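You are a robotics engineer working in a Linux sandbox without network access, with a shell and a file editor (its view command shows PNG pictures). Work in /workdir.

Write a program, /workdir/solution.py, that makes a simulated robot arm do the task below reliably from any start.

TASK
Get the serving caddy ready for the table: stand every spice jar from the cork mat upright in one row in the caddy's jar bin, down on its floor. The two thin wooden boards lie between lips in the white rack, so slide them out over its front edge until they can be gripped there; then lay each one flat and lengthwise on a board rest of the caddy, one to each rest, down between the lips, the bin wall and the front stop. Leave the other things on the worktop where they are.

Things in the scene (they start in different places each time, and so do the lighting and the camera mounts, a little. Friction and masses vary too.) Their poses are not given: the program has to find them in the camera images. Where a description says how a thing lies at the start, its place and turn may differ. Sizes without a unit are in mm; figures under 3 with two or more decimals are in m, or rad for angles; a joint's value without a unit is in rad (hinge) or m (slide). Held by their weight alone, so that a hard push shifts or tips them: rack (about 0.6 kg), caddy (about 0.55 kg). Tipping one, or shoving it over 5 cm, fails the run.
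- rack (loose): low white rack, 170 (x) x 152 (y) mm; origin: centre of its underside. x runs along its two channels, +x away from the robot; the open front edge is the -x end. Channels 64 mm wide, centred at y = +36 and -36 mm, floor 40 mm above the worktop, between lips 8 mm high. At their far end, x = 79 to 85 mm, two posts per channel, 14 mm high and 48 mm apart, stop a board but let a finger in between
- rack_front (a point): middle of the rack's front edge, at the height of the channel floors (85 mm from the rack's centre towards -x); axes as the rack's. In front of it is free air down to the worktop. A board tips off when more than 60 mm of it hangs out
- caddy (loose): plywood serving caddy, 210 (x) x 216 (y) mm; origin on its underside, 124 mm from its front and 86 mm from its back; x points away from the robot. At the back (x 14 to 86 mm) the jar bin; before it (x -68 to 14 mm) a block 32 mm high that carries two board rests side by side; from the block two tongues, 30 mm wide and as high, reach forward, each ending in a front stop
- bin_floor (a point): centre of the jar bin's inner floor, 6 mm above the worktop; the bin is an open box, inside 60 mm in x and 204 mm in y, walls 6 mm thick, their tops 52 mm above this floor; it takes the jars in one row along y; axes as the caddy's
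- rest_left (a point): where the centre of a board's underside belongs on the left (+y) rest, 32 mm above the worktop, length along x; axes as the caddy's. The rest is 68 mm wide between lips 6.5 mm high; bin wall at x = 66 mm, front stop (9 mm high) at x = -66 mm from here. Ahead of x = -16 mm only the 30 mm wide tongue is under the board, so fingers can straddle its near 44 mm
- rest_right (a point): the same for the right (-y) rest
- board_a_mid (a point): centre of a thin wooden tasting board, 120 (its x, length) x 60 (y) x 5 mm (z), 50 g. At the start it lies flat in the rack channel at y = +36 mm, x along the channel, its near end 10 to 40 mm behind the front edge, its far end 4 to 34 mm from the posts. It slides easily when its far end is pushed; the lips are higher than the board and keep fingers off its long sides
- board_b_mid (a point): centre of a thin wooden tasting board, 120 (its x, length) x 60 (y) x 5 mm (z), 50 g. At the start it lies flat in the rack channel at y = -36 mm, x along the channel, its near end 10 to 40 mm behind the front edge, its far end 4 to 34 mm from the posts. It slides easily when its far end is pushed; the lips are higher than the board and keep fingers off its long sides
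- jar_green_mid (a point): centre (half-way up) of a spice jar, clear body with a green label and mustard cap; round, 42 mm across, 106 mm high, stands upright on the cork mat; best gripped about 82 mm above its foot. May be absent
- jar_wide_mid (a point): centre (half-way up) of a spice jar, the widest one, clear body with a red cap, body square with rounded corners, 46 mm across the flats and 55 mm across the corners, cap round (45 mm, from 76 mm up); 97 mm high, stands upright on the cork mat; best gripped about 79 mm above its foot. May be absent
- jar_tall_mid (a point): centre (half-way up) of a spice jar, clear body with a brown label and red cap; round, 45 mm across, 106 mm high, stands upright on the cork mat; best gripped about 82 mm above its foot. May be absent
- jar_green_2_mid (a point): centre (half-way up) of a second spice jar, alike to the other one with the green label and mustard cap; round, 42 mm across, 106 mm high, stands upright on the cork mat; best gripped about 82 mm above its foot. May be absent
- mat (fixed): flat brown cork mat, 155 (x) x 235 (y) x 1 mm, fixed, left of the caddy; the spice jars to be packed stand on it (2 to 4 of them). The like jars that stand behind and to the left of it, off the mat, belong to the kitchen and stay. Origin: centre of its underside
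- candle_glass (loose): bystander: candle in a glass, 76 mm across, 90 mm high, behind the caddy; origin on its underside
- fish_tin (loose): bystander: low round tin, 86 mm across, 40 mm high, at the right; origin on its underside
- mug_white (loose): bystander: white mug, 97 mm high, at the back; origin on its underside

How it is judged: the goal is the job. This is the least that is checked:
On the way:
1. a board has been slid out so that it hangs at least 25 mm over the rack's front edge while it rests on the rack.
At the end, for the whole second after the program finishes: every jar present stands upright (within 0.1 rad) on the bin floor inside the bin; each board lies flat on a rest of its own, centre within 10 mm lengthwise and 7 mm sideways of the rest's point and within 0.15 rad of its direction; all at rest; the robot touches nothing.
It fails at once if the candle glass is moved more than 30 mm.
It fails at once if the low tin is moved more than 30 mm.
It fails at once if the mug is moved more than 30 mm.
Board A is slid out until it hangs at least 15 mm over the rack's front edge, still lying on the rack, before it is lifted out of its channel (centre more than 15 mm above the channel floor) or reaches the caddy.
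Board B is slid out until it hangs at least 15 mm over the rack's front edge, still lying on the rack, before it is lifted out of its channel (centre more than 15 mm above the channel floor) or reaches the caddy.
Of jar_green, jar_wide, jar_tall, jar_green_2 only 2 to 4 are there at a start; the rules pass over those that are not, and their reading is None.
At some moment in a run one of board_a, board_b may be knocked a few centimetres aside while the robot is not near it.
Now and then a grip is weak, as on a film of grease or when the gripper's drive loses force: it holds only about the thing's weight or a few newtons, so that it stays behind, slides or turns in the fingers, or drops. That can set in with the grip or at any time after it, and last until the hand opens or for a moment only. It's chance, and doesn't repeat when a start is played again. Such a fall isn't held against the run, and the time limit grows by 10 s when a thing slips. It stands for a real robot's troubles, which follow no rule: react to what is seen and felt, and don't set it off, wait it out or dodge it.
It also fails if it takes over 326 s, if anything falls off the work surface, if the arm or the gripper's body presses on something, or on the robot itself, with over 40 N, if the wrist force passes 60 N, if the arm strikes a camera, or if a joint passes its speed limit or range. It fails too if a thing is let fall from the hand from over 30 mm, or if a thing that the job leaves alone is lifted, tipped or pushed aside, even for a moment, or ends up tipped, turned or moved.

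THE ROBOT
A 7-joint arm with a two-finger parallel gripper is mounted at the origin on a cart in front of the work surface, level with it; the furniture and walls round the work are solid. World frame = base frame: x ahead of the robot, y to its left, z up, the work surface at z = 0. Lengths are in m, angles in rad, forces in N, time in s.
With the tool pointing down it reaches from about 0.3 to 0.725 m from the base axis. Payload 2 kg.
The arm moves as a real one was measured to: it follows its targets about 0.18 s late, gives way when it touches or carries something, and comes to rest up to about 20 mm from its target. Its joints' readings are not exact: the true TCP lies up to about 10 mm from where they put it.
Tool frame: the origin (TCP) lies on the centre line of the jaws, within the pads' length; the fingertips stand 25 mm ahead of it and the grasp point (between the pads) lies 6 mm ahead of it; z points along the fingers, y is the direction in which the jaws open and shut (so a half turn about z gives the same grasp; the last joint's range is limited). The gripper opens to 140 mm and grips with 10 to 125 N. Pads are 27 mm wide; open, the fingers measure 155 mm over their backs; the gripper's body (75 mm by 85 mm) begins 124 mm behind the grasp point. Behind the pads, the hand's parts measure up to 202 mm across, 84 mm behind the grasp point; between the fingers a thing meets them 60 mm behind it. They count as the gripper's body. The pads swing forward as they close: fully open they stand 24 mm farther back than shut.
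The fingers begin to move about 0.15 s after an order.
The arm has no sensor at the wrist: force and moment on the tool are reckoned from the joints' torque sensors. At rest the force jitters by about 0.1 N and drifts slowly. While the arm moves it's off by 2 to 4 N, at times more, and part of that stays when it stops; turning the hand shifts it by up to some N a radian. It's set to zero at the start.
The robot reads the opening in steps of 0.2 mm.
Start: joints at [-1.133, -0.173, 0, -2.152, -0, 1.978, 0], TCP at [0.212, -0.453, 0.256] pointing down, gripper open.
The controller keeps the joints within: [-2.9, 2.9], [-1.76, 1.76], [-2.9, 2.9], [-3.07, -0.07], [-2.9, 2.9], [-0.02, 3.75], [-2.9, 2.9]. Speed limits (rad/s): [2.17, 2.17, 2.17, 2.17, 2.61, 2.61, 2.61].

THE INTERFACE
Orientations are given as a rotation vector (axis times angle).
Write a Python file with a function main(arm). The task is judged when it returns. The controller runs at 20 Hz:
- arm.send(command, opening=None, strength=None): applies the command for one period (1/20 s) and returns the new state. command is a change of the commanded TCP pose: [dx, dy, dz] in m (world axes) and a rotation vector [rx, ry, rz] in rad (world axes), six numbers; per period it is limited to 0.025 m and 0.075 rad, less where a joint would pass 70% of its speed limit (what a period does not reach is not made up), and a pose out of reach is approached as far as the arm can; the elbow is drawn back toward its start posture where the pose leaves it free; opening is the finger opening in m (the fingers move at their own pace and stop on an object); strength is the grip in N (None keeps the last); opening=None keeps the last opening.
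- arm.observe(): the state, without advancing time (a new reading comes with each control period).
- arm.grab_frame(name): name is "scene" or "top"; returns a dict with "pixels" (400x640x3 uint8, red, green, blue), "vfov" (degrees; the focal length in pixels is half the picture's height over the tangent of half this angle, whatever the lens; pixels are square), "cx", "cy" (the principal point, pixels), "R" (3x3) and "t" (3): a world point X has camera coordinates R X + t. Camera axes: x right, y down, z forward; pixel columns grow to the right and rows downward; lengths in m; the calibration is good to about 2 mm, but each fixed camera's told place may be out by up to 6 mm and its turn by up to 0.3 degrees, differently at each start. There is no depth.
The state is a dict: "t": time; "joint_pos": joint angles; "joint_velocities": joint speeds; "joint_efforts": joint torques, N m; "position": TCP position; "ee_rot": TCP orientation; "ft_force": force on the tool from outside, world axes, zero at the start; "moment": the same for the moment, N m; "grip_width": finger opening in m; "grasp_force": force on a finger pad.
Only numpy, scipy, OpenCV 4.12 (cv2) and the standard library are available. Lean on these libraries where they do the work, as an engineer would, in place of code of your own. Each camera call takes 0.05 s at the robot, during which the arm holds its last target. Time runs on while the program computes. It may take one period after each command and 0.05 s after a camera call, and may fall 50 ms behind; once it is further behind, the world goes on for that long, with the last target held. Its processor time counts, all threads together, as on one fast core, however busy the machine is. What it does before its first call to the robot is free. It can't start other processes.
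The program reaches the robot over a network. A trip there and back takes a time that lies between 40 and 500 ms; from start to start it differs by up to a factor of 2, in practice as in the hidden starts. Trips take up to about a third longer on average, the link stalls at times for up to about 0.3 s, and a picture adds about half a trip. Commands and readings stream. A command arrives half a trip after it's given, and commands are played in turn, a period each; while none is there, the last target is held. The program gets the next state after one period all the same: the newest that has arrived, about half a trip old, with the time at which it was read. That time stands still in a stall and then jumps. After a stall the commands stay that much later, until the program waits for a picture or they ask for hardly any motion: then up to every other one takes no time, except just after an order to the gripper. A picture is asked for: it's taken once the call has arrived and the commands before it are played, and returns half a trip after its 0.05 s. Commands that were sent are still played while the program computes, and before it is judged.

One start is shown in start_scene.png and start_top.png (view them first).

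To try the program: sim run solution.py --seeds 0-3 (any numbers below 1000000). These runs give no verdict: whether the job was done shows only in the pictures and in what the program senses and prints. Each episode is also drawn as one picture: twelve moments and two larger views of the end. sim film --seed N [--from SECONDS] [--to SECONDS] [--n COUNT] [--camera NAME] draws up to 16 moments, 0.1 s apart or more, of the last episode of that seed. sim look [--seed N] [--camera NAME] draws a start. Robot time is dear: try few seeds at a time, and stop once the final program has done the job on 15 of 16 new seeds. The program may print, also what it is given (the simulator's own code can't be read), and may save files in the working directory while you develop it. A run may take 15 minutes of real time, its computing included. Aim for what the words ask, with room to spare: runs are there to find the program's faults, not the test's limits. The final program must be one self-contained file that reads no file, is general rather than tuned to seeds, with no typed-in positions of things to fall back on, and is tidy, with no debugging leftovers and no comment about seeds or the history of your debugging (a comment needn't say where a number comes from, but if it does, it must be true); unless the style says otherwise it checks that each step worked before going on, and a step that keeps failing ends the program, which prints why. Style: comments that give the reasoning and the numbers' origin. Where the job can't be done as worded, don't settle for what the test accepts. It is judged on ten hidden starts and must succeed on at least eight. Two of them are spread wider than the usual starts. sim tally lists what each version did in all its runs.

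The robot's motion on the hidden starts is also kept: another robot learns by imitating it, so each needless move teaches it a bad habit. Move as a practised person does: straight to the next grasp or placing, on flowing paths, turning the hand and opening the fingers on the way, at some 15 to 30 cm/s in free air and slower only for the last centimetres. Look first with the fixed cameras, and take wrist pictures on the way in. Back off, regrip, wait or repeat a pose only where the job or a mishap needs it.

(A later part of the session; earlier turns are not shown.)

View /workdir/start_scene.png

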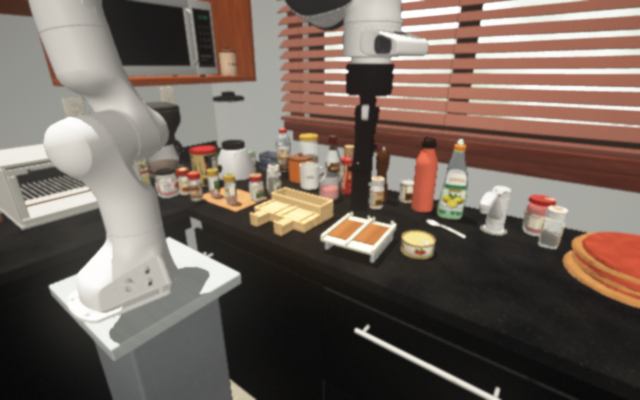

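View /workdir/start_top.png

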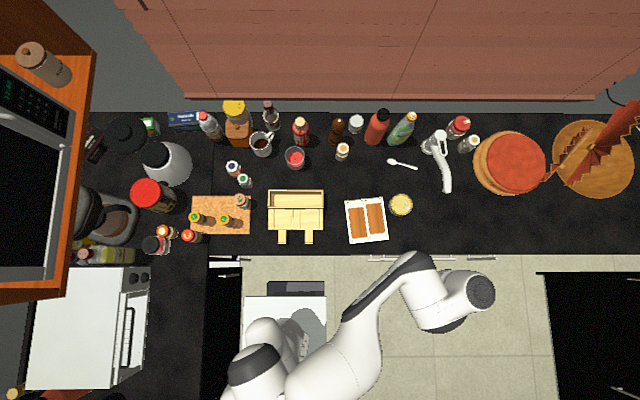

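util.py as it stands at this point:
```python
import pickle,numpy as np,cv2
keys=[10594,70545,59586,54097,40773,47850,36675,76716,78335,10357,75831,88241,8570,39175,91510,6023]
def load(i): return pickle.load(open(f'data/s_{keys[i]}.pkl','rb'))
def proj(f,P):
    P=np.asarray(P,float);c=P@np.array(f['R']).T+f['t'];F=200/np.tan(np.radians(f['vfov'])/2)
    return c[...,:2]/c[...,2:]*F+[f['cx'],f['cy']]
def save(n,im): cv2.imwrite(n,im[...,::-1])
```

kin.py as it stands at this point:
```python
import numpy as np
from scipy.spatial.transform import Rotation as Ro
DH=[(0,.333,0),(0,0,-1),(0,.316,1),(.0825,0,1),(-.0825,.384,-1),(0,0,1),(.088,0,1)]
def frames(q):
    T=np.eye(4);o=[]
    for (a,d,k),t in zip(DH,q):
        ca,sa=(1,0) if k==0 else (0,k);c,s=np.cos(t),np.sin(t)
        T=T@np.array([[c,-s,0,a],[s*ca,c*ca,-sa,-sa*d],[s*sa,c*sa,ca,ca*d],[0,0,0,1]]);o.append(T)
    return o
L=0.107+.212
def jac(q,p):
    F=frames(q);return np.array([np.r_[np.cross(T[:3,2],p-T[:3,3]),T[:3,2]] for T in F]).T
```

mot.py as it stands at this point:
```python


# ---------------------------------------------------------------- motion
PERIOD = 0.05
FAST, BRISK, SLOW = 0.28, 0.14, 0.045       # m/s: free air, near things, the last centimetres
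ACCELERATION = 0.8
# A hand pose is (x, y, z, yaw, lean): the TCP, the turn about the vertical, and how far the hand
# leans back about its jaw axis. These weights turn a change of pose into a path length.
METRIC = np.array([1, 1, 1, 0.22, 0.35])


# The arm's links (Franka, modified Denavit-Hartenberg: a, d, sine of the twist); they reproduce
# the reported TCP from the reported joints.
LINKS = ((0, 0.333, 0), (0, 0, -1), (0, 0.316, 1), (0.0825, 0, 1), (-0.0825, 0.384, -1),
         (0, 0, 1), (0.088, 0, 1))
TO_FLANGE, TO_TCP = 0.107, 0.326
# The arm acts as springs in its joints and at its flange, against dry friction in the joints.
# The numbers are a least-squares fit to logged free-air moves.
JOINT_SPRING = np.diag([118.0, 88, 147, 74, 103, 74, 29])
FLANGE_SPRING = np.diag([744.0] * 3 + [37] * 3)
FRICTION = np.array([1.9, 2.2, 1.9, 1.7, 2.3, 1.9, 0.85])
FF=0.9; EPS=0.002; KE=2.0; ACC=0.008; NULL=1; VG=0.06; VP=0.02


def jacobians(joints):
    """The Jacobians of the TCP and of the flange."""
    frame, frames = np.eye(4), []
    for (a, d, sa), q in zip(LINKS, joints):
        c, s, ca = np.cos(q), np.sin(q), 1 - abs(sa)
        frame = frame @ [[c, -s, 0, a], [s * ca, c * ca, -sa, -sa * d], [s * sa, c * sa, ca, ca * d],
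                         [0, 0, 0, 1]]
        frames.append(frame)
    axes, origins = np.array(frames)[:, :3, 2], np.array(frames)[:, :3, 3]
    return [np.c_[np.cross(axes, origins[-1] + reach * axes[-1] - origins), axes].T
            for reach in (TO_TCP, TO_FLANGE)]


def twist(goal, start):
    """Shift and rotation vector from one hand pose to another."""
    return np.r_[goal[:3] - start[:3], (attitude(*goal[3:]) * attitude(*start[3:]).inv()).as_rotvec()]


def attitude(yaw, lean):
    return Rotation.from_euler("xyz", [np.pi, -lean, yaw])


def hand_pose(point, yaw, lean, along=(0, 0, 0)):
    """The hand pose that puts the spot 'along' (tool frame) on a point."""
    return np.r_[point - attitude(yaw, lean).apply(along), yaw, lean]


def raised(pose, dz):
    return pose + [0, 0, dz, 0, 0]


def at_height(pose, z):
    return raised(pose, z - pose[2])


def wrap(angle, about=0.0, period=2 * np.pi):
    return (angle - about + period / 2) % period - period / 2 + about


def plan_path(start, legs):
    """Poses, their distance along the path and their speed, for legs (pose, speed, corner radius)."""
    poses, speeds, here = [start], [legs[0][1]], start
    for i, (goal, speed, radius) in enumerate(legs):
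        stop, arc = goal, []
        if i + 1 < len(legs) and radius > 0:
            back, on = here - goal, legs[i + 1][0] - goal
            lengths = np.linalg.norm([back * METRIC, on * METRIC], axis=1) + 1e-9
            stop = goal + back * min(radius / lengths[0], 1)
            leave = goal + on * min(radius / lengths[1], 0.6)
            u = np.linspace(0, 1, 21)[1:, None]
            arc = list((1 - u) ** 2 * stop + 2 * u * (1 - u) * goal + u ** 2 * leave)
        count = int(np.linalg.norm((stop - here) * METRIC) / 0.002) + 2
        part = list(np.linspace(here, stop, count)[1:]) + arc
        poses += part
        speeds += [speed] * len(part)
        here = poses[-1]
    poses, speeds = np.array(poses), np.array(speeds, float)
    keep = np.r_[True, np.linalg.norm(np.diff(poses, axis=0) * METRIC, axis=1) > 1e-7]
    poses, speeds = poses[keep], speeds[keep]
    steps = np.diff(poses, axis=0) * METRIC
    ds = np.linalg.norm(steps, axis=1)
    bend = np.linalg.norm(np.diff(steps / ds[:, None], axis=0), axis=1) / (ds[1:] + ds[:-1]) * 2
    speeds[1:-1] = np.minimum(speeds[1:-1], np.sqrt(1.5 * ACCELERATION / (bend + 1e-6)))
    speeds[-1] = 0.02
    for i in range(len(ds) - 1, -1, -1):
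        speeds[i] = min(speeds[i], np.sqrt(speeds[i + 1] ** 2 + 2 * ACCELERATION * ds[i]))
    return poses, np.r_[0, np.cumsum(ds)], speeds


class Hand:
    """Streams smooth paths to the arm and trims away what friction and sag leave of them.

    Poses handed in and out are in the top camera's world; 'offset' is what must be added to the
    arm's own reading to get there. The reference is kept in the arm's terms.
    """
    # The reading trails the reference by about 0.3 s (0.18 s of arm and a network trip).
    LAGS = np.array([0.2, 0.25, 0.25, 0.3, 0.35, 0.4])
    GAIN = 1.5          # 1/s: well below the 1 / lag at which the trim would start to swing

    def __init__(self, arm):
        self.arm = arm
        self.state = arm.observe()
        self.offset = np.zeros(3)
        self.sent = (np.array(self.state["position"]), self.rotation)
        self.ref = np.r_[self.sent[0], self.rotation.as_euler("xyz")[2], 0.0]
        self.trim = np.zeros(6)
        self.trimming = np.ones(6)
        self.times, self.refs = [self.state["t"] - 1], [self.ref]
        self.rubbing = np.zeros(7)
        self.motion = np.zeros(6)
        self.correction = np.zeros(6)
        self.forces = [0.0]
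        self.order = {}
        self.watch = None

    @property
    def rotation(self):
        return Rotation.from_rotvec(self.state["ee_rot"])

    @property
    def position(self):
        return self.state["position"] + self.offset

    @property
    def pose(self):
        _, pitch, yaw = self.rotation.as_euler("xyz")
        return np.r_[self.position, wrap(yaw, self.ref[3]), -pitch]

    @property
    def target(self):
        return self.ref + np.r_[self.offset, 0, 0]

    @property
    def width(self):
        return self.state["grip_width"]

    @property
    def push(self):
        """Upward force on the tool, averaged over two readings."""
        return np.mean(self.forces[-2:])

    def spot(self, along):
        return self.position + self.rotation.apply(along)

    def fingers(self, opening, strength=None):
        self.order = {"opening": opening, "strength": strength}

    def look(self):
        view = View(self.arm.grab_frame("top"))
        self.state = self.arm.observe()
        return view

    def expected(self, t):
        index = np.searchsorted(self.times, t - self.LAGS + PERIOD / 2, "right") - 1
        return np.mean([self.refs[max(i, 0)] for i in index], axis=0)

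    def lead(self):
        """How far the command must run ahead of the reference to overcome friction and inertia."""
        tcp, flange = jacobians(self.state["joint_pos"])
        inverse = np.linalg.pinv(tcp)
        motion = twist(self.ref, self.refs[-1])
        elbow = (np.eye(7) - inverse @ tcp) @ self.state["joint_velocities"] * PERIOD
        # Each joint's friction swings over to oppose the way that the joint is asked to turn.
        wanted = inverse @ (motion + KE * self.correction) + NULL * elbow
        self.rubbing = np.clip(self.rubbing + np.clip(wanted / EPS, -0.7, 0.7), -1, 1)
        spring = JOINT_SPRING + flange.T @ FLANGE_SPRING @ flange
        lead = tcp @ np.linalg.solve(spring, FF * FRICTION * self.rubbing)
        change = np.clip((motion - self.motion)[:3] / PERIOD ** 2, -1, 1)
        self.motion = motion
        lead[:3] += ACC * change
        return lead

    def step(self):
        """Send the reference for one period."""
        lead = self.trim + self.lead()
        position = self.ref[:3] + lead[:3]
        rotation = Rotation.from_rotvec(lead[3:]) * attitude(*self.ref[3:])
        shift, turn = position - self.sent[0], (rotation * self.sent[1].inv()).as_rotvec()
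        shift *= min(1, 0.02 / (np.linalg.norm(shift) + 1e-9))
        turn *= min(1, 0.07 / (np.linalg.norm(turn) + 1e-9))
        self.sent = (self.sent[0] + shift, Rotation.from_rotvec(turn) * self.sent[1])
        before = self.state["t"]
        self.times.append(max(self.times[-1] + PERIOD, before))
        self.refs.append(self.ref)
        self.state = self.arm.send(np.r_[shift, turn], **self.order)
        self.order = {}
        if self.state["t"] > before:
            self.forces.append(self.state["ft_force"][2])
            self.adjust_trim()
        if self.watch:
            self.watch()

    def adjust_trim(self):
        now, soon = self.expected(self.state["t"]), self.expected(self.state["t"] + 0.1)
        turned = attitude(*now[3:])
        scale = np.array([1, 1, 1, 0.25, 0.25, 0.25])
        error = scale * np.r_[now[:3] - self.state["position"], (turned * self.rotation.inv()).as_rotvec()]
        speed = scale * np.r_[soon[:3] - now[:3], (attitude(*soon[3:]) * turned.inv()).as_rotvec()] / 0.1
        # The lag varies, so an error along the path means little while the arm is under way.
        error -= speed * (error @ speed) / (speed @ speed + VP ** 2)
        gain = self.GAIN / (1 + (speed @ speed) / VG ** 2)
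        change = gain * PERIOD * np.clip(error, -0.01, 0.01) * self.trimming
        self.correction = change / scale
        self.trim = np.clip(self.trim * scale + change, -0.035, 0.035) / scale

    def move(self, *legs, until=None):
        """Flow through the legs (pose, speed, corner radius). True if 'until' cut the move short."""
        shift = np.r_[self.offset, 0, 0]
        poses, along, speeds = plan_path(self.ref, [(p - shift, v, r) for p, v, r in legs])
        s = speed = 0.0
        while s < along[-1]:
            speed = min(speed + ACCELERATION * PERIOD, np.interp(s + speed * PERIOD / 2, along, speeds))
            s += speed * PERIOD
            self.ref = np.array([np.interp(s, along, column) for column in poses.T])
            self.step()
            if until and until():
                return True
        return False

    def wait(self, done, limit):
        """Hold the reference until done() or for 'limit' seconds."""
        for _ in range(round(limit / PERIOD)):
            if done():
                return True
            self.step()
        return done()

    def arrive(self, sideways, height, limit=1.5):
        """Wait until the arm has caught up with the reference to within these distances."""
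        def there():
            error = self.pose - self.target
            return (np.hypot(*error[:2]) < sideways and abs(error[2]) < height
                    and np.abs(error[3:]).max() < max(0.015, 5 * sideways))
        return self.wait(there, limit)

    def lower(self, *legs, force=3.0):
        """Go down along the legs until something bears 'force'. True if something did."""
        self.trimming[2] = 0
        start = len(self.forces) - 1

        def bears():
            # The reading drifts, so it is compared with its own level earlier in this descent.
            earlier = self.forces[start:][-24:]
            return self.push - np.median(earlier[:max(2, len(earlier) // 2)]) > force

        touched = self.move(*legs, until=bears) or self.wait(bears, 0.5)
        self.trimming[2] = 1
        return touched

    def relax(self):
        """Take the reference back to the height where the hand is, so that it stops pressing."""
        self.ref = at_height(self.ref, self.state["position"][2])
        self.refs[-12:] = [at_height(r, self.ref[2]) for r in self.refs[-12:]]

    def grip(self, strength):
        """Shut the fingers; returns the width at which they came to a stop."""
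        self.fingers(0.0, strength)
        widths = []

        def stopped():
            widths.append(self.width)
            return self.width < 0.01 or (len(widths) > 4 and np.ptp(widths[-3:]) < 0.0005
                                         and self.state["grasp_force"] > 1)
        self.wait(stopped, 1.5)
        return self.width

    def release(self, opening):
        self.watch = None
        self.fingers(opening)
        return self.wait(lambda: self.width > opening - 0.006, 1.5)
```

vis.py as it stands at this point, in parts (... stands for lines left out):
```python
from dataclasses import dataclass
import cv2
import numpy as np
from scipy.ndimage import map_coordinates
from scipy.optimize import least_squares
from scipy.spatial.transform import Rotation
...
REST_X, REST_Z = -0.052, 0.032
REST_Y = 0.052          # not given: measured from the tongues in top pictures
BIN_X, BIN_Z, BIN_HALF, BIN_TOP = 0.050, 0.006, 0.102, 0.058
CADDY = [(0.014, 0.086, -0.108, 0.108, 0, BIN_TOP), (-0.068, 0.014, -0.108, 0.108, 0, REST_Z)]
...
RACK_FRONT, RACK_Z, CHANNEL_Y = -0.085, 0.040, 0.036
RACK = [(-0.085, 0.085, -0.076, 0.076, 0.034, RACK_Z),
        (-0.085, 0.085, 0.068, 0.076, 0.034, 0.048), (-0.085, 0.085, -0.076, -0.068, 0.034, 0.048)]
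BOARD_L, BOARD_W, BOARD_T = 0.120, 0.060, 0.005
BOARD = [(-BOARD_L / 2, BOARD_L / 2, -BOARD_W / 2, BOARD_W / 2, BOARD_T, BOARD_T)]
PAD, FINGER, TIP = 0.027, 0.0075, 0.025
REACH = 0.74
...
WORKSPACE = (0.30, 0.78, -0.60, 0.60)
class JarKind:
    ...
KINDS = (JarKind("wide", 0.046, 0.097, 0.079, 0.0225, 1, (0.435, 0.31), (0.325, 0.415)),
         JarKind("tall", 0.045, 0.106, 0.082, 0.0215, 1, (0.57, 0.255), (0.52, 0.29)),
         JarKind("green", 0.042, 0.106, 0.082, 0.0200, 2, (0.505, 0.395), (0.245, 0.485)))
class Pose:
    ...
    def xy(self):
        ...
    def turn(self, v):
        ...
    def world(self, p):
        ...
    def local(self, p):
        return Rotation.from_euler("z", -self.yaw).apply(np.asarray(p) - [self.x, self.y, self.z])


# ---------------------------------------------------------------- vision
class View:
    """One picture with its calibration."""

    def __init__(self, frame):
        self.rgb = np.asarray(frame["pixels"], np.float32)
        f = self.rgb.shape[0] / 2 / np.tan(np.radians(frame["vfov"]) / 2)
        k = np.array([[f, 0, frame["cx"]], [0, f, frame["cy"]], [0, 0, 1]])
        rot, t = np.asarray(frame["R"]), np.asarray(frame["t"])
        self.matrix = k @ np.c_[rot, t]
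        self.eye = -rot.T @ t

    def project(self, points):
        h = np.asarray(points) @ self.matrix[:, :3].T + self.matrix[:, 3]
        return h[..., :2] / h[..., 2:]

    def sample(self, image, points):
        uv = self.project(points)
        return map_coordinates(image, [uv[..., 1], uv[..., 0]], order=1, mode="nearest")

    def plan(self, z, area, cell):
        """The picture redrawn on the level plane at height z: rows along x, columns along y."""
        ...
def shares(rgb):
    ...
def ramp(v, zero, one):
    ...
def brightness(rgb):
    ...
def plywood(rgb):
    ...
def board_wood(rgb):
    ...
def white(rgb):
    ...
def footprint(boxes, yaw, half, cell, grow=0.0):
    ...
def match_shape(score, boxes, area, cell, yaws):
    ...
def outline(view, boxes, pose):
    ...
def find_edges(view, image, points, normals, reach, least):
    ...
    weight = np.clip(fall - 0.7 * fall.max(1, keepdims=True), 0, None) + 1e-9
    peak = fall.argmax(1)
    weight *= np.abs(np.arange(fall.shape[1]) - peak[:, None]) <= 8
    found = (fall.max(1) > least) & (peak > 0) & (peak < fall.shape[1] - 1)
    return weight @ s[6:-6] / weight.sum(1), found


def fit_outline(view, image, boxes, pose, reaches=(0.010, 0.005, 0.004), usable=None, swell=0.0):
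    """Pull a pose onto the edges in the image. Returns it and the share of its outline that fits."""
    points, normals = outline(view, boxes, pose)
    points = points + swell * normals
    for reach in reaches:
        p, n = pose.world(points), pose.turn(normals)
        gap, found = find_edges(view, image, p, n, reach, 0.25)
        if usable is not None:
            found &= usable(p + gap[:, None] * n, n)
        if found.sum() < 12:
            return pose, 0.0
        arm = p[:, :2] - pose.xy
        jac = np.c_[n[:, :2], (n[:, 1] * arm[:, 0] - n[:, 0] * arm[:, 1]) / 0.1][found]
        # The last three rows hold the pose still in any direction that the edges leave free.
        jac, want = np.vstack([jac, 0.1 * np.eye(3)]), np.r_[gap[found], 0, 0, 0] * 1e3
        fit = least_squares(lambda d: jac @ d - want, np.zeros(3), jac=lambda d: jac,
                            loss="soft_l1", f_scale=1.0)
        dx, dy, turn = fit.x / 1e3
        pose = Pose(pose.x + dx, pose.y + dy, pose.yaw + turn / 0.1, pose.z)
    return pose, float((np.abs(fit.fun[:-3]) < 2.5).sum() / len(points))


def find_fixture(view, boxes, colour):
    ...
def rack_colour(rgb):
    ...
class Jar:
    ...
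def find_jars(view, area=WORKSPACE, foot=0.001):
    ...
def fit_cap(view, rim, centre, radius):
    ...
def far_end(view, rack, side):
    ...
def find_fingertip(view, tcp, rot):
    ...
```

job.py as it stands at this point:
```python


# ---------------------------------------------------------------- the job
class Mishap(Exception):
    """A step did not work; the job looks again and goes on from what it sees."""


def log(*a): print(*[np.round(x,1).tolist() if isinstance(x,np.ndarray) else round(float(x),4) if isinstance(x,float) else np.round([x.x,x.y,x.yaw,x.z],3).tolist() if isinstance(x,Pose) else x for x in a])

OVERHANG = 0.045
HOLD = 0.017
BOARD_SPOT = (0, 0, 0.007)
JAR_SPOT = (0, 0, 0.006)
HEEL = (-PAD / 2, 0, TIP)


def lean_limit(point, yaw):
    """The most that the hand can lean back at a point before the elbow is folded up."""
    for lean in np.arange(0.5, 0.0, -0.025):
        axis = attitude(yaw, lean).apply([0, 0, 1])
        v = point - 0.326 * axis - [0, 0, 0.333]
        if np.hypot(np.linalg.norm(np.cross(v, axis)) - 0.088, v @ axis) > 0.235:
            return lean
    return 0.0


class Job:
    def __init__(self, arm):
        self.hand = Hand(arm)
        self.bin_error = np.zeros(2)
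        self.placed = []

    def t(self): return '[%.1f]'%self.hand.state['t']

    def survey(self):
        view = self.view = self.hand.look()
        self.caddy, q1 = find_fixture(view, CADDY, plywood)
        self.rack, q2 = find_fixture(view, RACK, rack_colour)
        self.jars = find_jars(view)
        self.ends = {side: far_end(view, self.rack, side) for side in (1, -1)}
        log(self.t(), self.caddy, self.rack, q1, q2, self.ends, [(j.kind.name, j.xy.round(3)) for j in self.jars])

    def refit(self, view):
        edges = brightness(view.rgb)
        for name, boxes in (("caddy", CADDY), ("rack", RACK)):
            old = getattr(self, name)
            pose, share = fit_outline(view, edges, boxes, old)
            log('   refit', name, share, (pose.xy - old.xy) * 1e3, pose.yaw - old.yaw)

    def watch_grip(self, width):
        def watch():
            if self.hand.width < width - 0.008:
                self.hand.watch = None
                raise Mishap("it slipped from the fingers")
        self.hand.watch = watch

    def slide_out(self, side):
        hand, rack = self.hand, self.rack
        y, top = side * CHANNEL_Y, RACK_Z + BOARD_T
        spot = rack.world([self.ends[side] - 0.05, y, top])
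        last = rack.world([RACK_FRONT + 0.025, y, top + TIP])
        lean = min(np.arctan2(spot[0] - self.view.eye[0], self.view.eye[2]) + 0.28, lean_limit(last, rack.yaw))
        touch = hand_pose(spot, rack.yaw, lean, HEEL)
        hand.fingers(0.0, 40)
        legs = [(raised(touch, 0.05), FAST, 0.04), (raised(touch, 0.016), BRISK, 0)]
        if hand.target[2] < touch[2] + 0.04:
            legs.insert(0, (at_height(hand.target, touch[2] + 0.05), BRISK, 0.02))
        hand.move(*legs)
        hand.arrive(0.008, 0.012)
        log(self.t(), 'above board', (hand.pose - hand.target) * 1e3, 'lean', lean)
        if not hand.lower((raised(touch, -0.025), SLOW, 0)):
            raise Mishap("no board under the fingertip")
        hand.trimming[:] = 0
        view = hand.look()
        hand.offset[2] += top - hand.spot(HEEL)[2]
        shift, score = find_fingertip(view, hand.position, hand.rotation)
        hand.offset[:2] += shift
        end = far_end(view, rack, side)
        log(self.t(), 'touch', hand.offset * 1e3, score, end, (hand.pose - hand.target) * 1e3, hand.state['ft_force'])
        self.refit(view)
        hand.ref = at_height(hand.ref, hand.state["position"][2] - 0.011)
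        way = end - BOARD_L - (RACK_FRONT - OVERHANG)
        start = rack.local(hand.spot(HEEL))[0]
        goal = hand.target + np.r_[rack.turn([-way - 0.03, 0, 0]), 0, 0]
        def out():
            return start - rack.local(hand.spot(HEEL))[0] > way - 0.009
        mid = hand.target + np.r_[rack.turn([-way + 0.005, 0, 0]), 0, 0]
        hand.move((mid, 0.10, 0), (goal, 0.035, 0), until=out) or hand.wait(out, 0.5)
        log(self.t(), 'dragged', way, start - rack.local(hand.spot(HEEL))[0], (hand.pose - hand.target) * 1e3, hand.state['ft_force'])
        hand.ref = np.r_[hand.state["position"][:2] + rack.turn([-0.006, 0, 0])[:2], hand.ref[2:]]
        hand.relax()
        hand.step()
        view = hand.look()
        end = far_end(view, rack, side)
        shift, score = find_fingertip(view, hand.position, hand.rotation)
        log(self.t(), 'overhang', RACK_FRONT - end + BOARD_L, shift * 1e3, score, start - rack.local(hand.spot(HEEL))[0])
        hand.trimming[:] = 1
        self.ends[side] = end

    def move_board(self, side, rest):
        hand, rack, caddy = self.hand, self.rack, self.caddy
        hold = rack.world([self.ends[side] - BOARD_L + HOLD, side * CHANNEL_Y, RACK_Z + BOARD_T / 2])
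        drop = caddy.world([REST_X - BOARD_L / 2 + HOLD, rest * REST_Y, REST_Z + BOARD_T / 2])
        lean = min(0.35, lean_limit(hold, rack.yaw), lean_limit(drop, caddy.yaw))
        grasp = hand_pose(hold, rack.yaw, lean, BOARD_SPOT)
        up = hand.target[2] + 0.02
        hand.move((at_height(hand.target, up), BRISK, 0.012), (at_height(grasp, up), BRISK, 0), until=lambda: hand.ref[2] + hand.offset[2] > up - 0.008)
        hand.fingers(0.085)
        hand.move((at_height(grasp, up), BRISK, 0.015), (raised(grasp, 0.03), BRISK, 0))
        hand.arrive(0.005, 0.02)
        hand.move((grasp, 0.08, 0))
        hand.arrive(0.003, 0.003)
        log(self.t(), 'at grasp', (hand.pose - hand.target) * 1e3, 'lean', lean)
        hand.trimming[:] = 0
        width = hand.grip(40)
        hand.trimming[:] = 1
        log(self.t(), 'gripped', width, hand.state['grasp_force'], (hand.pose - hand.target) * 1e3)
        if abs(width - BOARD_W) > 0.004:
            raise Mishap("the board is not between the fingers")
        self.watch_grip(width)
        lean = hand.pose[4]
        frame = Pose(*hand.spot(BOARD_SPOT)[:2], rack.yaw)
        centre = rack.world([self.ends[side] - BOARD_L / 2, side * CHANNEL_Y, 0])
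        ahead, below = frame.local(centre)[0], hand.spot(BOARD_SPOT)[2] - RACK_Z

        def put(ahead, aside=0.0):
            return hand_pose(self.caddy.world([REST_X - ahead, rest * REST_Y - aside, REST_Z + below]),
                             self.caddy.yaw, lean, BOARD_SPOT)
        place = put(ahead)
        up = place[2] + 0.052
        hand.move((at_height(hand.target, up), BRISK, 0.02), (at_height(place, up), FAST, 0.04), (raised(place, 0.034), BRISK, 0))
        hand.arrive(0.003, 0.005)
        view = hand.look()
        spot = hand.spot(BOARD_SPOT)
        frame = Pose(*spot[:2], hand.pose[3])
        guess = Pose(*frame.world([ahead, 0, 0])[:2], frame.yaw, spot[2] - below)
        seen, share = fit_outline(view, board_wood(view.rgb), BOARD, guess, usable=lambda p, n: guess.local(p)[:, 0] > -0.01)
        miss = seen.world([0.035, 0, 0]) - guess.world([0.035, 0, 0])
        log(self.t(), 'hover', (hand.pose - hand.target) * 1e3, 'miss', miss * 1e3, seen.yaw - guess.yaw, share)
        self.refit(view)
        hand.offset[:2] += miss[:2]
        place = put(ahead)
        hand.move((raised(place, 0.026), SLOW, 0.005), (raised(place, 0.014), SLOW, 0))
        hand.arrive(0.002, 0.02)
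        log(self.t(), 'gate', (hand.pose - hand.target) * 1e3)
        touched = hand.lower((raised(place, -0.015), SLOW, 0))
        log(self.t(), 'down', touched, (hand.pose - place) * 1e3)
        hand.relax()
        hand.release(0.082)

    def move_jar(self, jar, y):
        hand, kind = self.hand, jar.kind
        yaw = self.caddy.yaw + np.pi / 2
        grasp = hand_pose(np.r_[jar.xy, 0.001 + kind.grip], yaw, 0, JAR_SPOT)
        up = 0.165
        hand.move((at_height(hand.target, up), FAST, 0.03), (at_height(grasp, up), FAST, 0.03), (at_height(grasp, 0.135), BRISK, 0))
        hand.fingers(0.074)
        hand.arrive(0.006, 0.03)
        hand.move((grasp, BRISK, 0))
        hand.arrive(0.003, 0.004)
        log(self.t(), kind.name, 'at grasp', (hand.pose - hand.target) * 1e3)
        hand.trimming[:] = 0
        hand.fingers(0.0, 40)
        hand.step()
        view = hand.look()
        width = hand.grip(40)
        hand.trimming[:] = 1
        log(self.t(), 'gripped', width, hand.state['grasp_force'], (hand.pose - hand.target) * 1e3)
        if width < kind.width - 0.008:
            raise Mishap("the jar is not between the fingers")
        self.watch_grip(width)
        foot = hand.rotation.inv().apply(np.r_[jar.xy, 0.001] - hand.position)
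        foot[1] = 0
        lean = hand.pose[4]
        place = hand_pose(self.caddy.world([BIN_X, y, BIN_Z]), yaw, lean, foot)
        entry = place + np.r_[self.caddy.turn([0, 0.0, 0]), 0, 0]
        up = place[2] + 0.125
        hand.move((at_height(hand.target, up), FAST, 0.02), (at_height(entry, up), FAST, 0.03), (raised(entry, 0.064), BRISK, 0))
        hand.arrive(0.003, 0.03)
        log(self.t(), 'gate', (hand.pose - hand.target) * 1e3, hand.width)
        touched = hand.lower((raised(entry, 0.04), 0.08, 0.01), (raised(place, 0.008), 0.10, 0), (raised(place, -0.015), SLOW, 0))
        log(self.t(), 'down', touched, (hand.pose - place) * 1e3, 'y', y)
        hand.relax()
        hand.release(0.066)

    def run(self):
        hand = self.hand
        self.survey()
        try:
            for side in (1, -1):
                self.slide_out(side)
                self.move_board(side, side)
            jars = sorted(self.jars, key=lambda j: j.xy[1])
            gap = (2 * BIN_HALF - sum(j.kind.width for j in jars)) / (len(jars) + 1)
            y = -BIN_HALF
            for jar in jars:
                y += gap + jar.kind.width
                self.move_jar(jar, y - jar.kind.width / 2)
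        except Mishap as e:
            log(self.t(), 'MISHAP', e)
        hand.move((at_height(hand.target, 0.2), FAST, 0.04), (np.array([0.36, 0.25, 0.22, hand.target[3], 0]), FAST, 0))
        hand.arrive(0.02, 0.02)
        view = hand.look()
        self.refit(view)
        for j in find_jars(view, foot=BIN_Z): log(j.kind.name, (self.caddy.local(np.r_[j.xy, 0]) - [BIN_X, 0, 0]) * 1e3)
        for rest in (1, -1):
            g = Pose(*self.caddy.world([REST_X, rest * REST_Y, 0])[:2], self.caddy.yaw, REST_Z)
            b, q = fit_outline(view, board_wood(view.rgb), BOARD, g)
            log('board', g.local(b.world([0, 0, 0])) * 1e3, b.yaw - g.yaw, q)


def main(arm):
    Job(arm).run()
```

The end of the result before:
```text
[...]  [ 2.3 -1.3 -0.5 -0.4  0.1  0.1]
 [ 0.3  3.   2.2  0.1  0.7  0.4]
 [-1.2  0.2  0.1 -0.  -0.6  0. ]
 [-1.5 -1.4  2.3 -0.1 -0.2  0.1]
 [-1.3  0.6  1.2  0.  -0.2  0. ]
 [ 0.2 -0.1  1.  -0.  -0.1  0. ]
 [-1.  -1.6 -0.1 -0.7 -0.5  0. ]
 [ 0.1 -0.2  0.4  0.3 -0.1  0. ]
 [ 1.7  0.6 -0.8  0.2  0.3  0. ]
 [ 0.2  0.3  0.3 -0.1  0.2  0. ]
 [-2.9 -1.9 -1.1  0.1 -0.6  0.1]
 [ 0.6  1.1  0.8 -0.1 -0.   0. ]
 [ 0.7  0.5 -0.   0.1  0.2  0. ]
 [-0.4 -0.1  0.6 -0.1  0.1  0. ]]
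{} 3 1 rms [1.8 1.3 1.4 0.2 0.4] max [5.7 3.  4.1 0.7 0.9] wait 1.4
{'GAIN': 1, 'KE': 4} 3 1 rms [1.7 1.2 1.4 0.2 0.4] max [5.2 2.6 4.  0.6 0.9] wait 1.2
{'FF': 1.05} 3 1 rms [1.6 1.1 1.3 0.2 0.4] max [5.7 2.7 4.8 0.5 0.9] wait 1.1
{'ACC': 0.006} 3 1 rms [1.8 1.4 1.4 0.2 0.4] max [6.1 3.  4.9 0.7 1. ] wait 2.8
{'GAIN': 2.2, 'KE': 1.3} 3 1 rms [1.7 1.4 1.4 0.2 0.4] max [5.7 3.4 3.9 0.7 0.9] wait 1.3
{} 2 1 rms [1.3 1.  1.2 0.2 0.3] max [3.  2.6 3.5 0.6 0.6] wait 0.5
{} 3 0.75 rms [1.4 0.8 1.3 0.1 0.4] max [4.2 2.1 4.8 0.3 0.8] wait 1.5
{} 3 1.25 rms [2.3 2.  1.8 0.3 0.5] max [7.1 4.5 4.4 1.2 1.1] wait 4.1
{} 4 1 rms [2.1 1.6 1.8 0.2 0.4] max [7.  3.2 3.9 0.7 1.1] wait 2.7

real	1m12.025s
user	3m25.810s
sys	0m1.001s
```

```bash
cd /workdir; python3 -c "
from util import *;from kin import *
log,pics=pickle.load(open('data/r_70545.pkl','rb'));P=[(f,s) for n,f,s in pics[1:3]]
P+=[(f['top'],s) for s,f in pickle.load(open('data/e1.pkl','rb'))[1][:4]];ims=[]
for f,s in P:
  F=frames(s['joint_pos']);print(s['joint_pos'].round(2),F[5][:3,3].round(3),F[5][:3,2].round(2))
  im=cv2.resize(f['pixels'][150:330,240:440],None,fx=3,fy=3,interpolation=cv2.INTER_CUBIC)
  for p,r in((F[5][:3,3],.05),(F[5][:3,3]-.09*F[5][:3,2],.05),(F[5][:3,3]+.09*F[5][:3,2],.01),(F[6][:3,3],.045)):
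    cv2.circle(im,tuple(((proj(f,p)-[240,150]+.5)*3).astype(int)),int(r/(1.36-p[2])*339*3),(0,255,0))
  ims.append(im)
save('pics/a.png',np.vstack([np.hstack(ims[:3]),np.hstack(ims[3:])]))"
```

View /workdir/pics/a.png

```text
[-0.53  0.14  0.09 -2.41  0.91  2.86 -1.41] [ 0.369 -0.176  0.36 ] [-0.85 -0.27 -0.45]
[-0.6  -0.01  0.06 -2.59  1.04  2.84 -1.63] [ 0.303 -0.183  0.367] [-0.89 -0.06 -0.46]
[-0.52 -0.07  0.05 -2.51  0.59  2.77 -0.98] [ 0.332 -0.166  0.413] [-0.75 -0.55 -0.35]
[-0.47  0.11  0.05 -2.49  0.89  2.91 -1.26] [ 0.353 -0.156  0.353] [-0.86 -0.3  -0.41]
[-0.41  0.14 -0.02 -2.09  0.03  2.25 -0.46] [ 0.435 -0.201  0.462] [-0.44 -0.9  -0.02]
[-0.13 -0.27  0.29 -2.78  0.05  2.94  0.12] [0.285 0.048 0.395] [ 0.11 -0.99  0.05]
```

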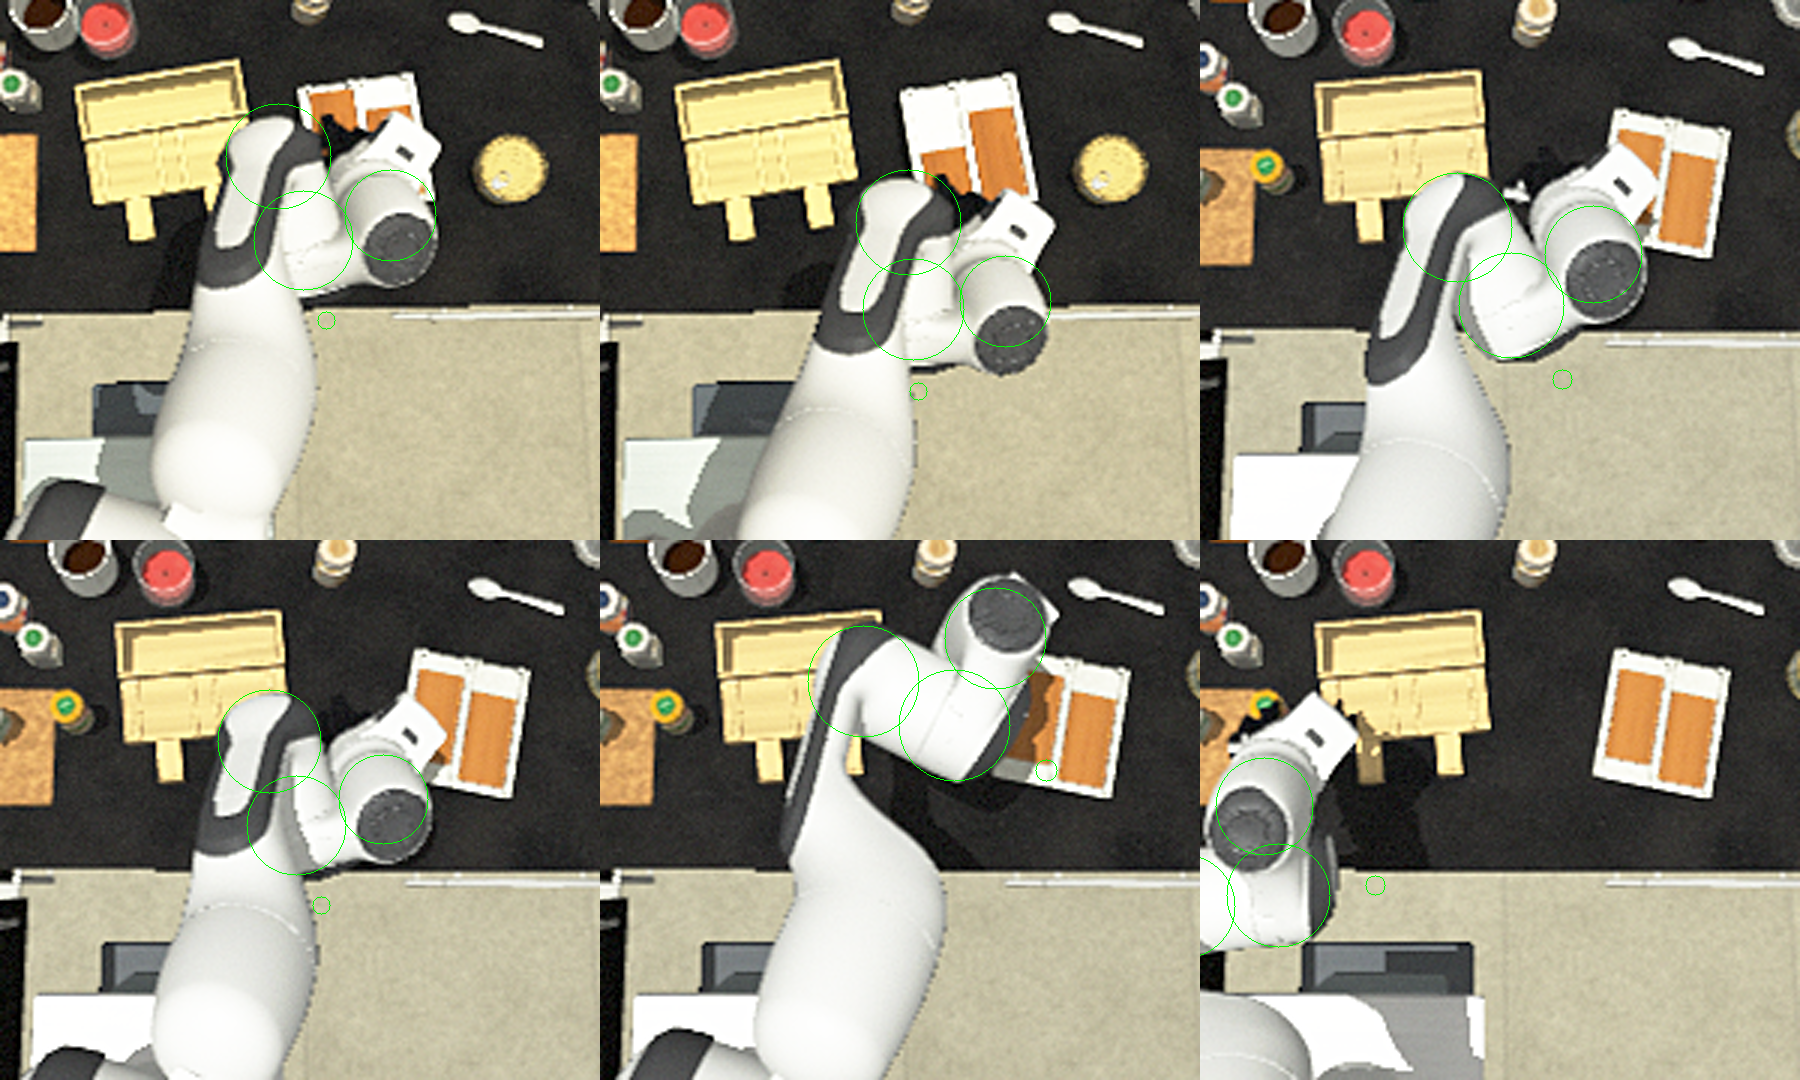

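```bash
cd /workdir; python3 - <<'E'
s=open('mot.py').read()
s=s.replace("FF=0.9; EPS=0.002; KE=2.0; ACC=0.008; NULL=1; VG=0.06; VP=0.02","FF=1.0; EPS=0.002; KE=2.0; ACC=0.008; NULL=1; VG=0.06; VP=0.012")
s=s.replace('''def jacobians(joints):
    """The Jacobians of the TCP and of the flange."""
''','''def link_frames(joints):
''').replace('''    axes, origins = np.array(frames)[:, :3, 2], np.array(frames)[:, :3, 3]
''','''    return np.array(frames)


def jacobians(joints):
    """The Jacobians of the TCP and of the flange."""
    frames = link_frames(joints)
    axes, origins = frames[:, :3, 2], frames[:, :3, 3]
''')
s=s.replace('''def twist(''','''def arm_balls(joints, width):
    """Balls (x, y, z, radius) that cover the forearm and hand as they show in top pictures."""
    frames = link_frames(joints)
    elbow, wrist = frames[3, :3, 3], frames[5, :3, 3]
    bulge = wrist - 0.085 * frames[5, :3, 2]
    balls = [(*p, 0.062) for end in (wrist, bulge) for p in np.linspace(elbow, end, 8)]
    parts = [(0, 0, z, 0.052) for z in np.arange(-0.06, 0.2, 0.04)] + [(0.045, 0.045, 0.08, 0.038)]
    for side in (-1, 1):
        parts += [(0, side * (0.03 + width / 4), z, 0.035) for z in (0.21, 0.245, 0.28)]
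        parts += [(0, side * (width / 2 + 0.004), z, 0.02) for z in (0.31, 0.335)]
    return np.array(balls + [(*(frames[6] @ (x, y, z, 1))[:3], r) for x, y, z, r in parts])


def twist(''')
s=s.replace('''        view = View(self.arm.grab_frame("top"))
        self.state = self.arm.observe()
        return view''','''        frame = self.arm.grab_frame("top")
        self.state = self.arm.observe()
        return View(frame, arm_balls(self.state["joint_pos"], self.width) + np.r_[self.offset, 0])''')
open('mot.py','w').write(s)
s=open('vis.py').read()
s=s.replace('''    def __init__(self, frame):
''','''    def __init__(self, frame, balls):
        self.balls = balls
''').replace('''    def sample(''','''    def visible(self, points):
        """Which of the points the arm does not hide."""
        rays = np.atleast_2d(points) - self.eye
        rays = rays / np.linalg.norm(rays, axis=1, keepdims=True)
        centres = self.balls[:, :3] - self.eye
        return ((centres ** 2).sum(1) - (rays @ centres.T) ** 2 > self.balls[:, 3] ** 2).all(1)

    def sample(''')
s=s.replace('''        if usable is not None:
            found &= usable(p + gap[:, None] * n, n)
''','''        visible = view.visible(p)
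        found &= visible
''').replace(", usable=None, swell=0.0","").replace("    points = points + swell * normals\n","").replace(".sum() / len(points))",".sum() / max(visible.sum(), len(points) / 4))")
open('vis.py','w').write(s)
s=open('job.py').read()
s=s.replace('''        last = rack.world([RACK_FRONT + 0.025, y, top + TIP])
        lean = min(np.arctan2(spot[0] - self.view.eye[0], self.view.eye[2]) + 0.28, lean_limit(last, rack.yaw))
        touch = hand_pose(spot, rack.yaw, lean, HEEL)''','''        last = rack.world([RACK_FRONT + 0.025, y, top + TIP])
        yaw = np.arctan2(spot[1], spot[0]) + 0.2
        ray = Pose(0, 0, yaw).local(spot - self.view.eye)
        lean = min(np.arctan2(ray[0], -ray[2]) + 0.28, lean_limit(last, yaw))
        touch = hand_pose(spot, yaw, lean, HEEL)''').replace("np.arange(0.5, 0.0","np.arange(0.6, 0.0")
a=s.index("        hand.ref = np.r_[hand.state");b=s.index("    def move_board")
s=s[:a]+'''        hand.ref = np.r_[hand.state["position"][:2] + rack.turn([-0.006, 0, 0])[:2], hand.ref[2:]]
        hand.relax()
        hand.trimming[:] = 1
        self.ends[side] = RACK_FRONT - OVERHANG + BOARD_L

'''+s[b:]
s=s.replace('''        hand.fingers(0.085)
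''','''        hand.fingers(0.095)
''').replace('''        hand.arrive(0.005, 0.02)
        hand.move((grasp, 0.08, 0))''','''        view = hand.look()
        end = far_end(view, rack, side)
        log(self.t(), 'overhang', RACK_FRONT - end + BOARD_L, (hand.pose - hand.target) * 1e3)
        self.refit(view)
        self.ends[side] = end
        hold = rack.world([end - BOARD_L + HOLD, side * CHANNEL_Y, RACK_Z + BOARD_T / 2])
        grasp = hand_pose(hold, rack.yaw, lean, BOARD_SPOT)
        hand.arrive(0.006, 0.02)
        hand.move((raised(grasp, 0.02), 0.08, 0.005), (grasp, 0.08, 0))''').replace(", usable=lambda p, n: guess.local(p)[:, 0] > -0.01","")
open('job.py','w').write(s)
E
cat vis.py mot.py job.py rec.py > dev.py; sim run dev.py --seeds 1-2
```

```text
seed 1: ran (25.65 s, 0.23 s of it while the program computed)
  peaks (forces smoothed over 0.04 s; joint_speed as a share of its limit): {'wrist_N': 36.3, 'joint_speed': 0.56}
  printed:
    [0.2] [0.53, -0.024, 0.144, 0.0] [0.516, -0.282, 0.121, 0.0] 0.9906 0.9844 {1: np.float64(0.06800000000000013), -1: np.float64(0.04300000000000011)} [('wide', array([0.545, 0.265])), ('tall', array([0.383, 0.27 ])), ('green', array([0.488, 0.376])), ('green', array([0.454, 0.263]))]
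    [2.8] above board [-5.2, 5.3, -2.6, -0.0, -8.8] lean 0.4732
    [3.5] touch [-12.0, 15.0, -4.7] 0.7582 0.071 [6.2, -2.5, 13.2, 3.0, 21.2] [-1.9, 7.6, 9.8]
       refit caddy 1.0 [-0.7, 0.3] -0.0054
       refit rack 0.971 [0.1, -0.5] -0.0017
    [4.8] dragged 0.081 0.0742 [23.4, -0.7, 10.6, 0.6, 12.4] [2.0, 6.5, 5.7]
    [6.2] overhang 0.044 [1.5, -1.1, 4.9, -11.4, 8.0]
       refit caddy 0.9701 [-0.0, 0.1] -0.0012
       refit rack 0.8586 [-0.2, -0.1] -0.0016
    [7.0] at grasp [-1.8, 1.3, 2.9, 2.0, -3.4] lean 0.35
    [7.5] gripped 0.0582 40.0201 [-0.1, -0.7, -1.4, -5.0, -3.2]
    [10.1] hover [0.3, 2.3, -1.5, -5.4, -1.3] miss [0.4, -4.9, 0.0] 0.0167 0.9851
       refit caddy 0.9733 [-0.3, 0.0] 0.0029
       refit rack 0.9704 [-0.2, -0.5] 0.0054
    [10.7] gate [1.9, 0.5, 9.2, -2.5, 4.0]
    [11.3] down True [-1.1, 0.3, 0.1, -2.6, 4.2]
    [14.2] above board [-2.1, 7.1, -2.6, 11.6, -1.9] lean 0.4869
    [14.8] touch [-36.6, 35.1, -5.6] 0.3944 0.085 [2.9, 0.2, 0.4, 1.5, 12.4] [-2.5, 6.5, 8.2]
       refit caddy 0.9958 [1.4, 0.7] -0.0089
       refit rack 0.7087 [2.4, -0.8] -0.0082
    [16.4] dragged 0.095 0.0876 [28.4, -4.8, 10.0, -6.0, 33.0] [2.7, 3.3, 7.7]
    [17.9] overhang 0.053 [0.1, -1.0, -4.4, -17.2, 10.3]
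       refit caddy 0.988 [1.7, 0.5] -0.0048
       refit rack 0.0 [-0.3, 2.5] -0.0192
    [19.9] at grasp [6.2, -1.2, 19.7, -5.1, 13.4] lean 0.35
    [20.1] gripped 0.095 13.8331 [6.3, -1.2, 19.6, -3.2, 12.7]
    [20.1] MISHAP the board is not between the fingers
       refit caddy 0.994 [1.7, 0.4] -0.005
       refit rack 0.0 [0.0, 0.0] 0.0
    wide [5.8, 282.9, 0.0]
    board [0.0, 0.0, 0.0] 0.0 0.0
    board [0.0, 0.0, 0.0] 0.0 0.0
    KEY 70545
seed 2: ran (27.08 s, 0.23 s of it while the program computed)
  peaks (forces smoothed over 0.04 s; joint_speed as a share of its limit): {'wrist_N': 27.37, 'joint_speed': 0.59}
  printed:
    [0.2] [0.525, -0.006, -0.181, 0.0] [0.511, -0.377, -0.165, 0.0] 0.9767 0.9609 {1: np.float64(0.051000000000000115), -1: np.float64(0.04700000000000011)} [('wide', array([0.401, 0.149])), ('tall', array([0.451, 0.225])), ('green', array([0.452, 0.301])), ('green', array([0.499, 0.388]))]
    [2.6] above board [-4.8, 4.9, -2.9, -2.8, -8.9] lean 0.501
    [3.3] touch [-2.0, 7.0, -5.0] 0.7911 0.053 [5.6, -3.4, 11.2, 5.2, 17.3] [-1.0, 2.1, 8.1]
       refit caddy 0.9861 [0.0, 0.2] -0.0001
       refit rack 0.9381 [0.5, -0.4] -0.001
    [4.4] dragged 0.063 0.0565 [22.9, -8.0, 10.1, 2.6, 28.9] [3.1, 1.8, 7.2]
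    [5.7] overhang 0.046 [-4.8, 2.0, -1.9, -4.5, 0.7]
       refit caddy 0.9702 [0.0, 0.0] 0.0
       refit rack 0.8633 [-0.6, -0.9] 0.0103
    [7.1] at grasp [0.1, -0.5, -2.8, 2.4, -0.7] lean 0.35
    [7.7] gripped 0.0582 40.1379 [1.0, -2.0, -0.2, 4.2, 1.6]
    [10.5] hover [1.0, 0.9, -0.8, 0.9, -5.3] miss [-0.4, -5.6, 0.0] -0.007 1.0
       refit caddy 0.9957 [-0.2, -0.2] 0.0043
       refit rack 0.957 [-1.0, -0.9] 0.0112
    [11.2] gate [-0.1, -1.9, 5.4, 3.1, -0.7]
    [11.8] down True [-0.6, -0.8, -1.1, 3.1, 1.5]
    [15.1] above board [-5.1, 6.0, -4.5, 3.3, -11.5] lean 0.5224
    [15.5] touch [-27.4, -22.6, -5.4] 0.3897 0.087 [2.8, 0.3, -4.5, 1.4, 6.0] [-2.6, 2.8, 7.3]
       refit caddy 0.9735 [6.8, -1.2] -0.0008
       refit rack 0.7321 [3.3, -2.7] 0.0205
    [17.2] dragged 0.097 0.0899 [28.6, -9.3, 8.7, -5.6, 32.4] [0.9, 0.2, 8.1]
    [18.7] overhang 0.01 [-3.5, 2.2, -6.2, 2.5, 7.8]
       refit caddy 0.9735 [6.8, -1.2] -0.0008
       refit rack 0.3158 [-5.9, -2.2] 0.0774
    [21.0] at grasp [3.7, -7.1, 18.1, 5.2, 15.0] lean 0.325
    [21.2] gripped 0.095 12.2884 [3.6, -7.0, 17.9, 5.8, 14.5]
    [21.2] MISHAP the board is not between the fingers
       refit caddy 0.9735 [6.8, -1.2] -0.0003
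       refit rack 0.2227 [0.9, 6.0] 0.0703
    wide [-201.0, 131.0, 0.0]
    tall [-165.3, 213.1, 0.0]
    green [-175.0, 284.4, 0.0]
    board [0.0, 0.0, 0.0] 0.0 0.0
    board [0.0, 0.0, 0.0] 0.0 0.0
    KEY 59586
seed 1 drawn, picture: /workdir/pics/film_23_1.png
seed 2 drawn, picture: /workdir/pics/film_23_2.png
2 run
```

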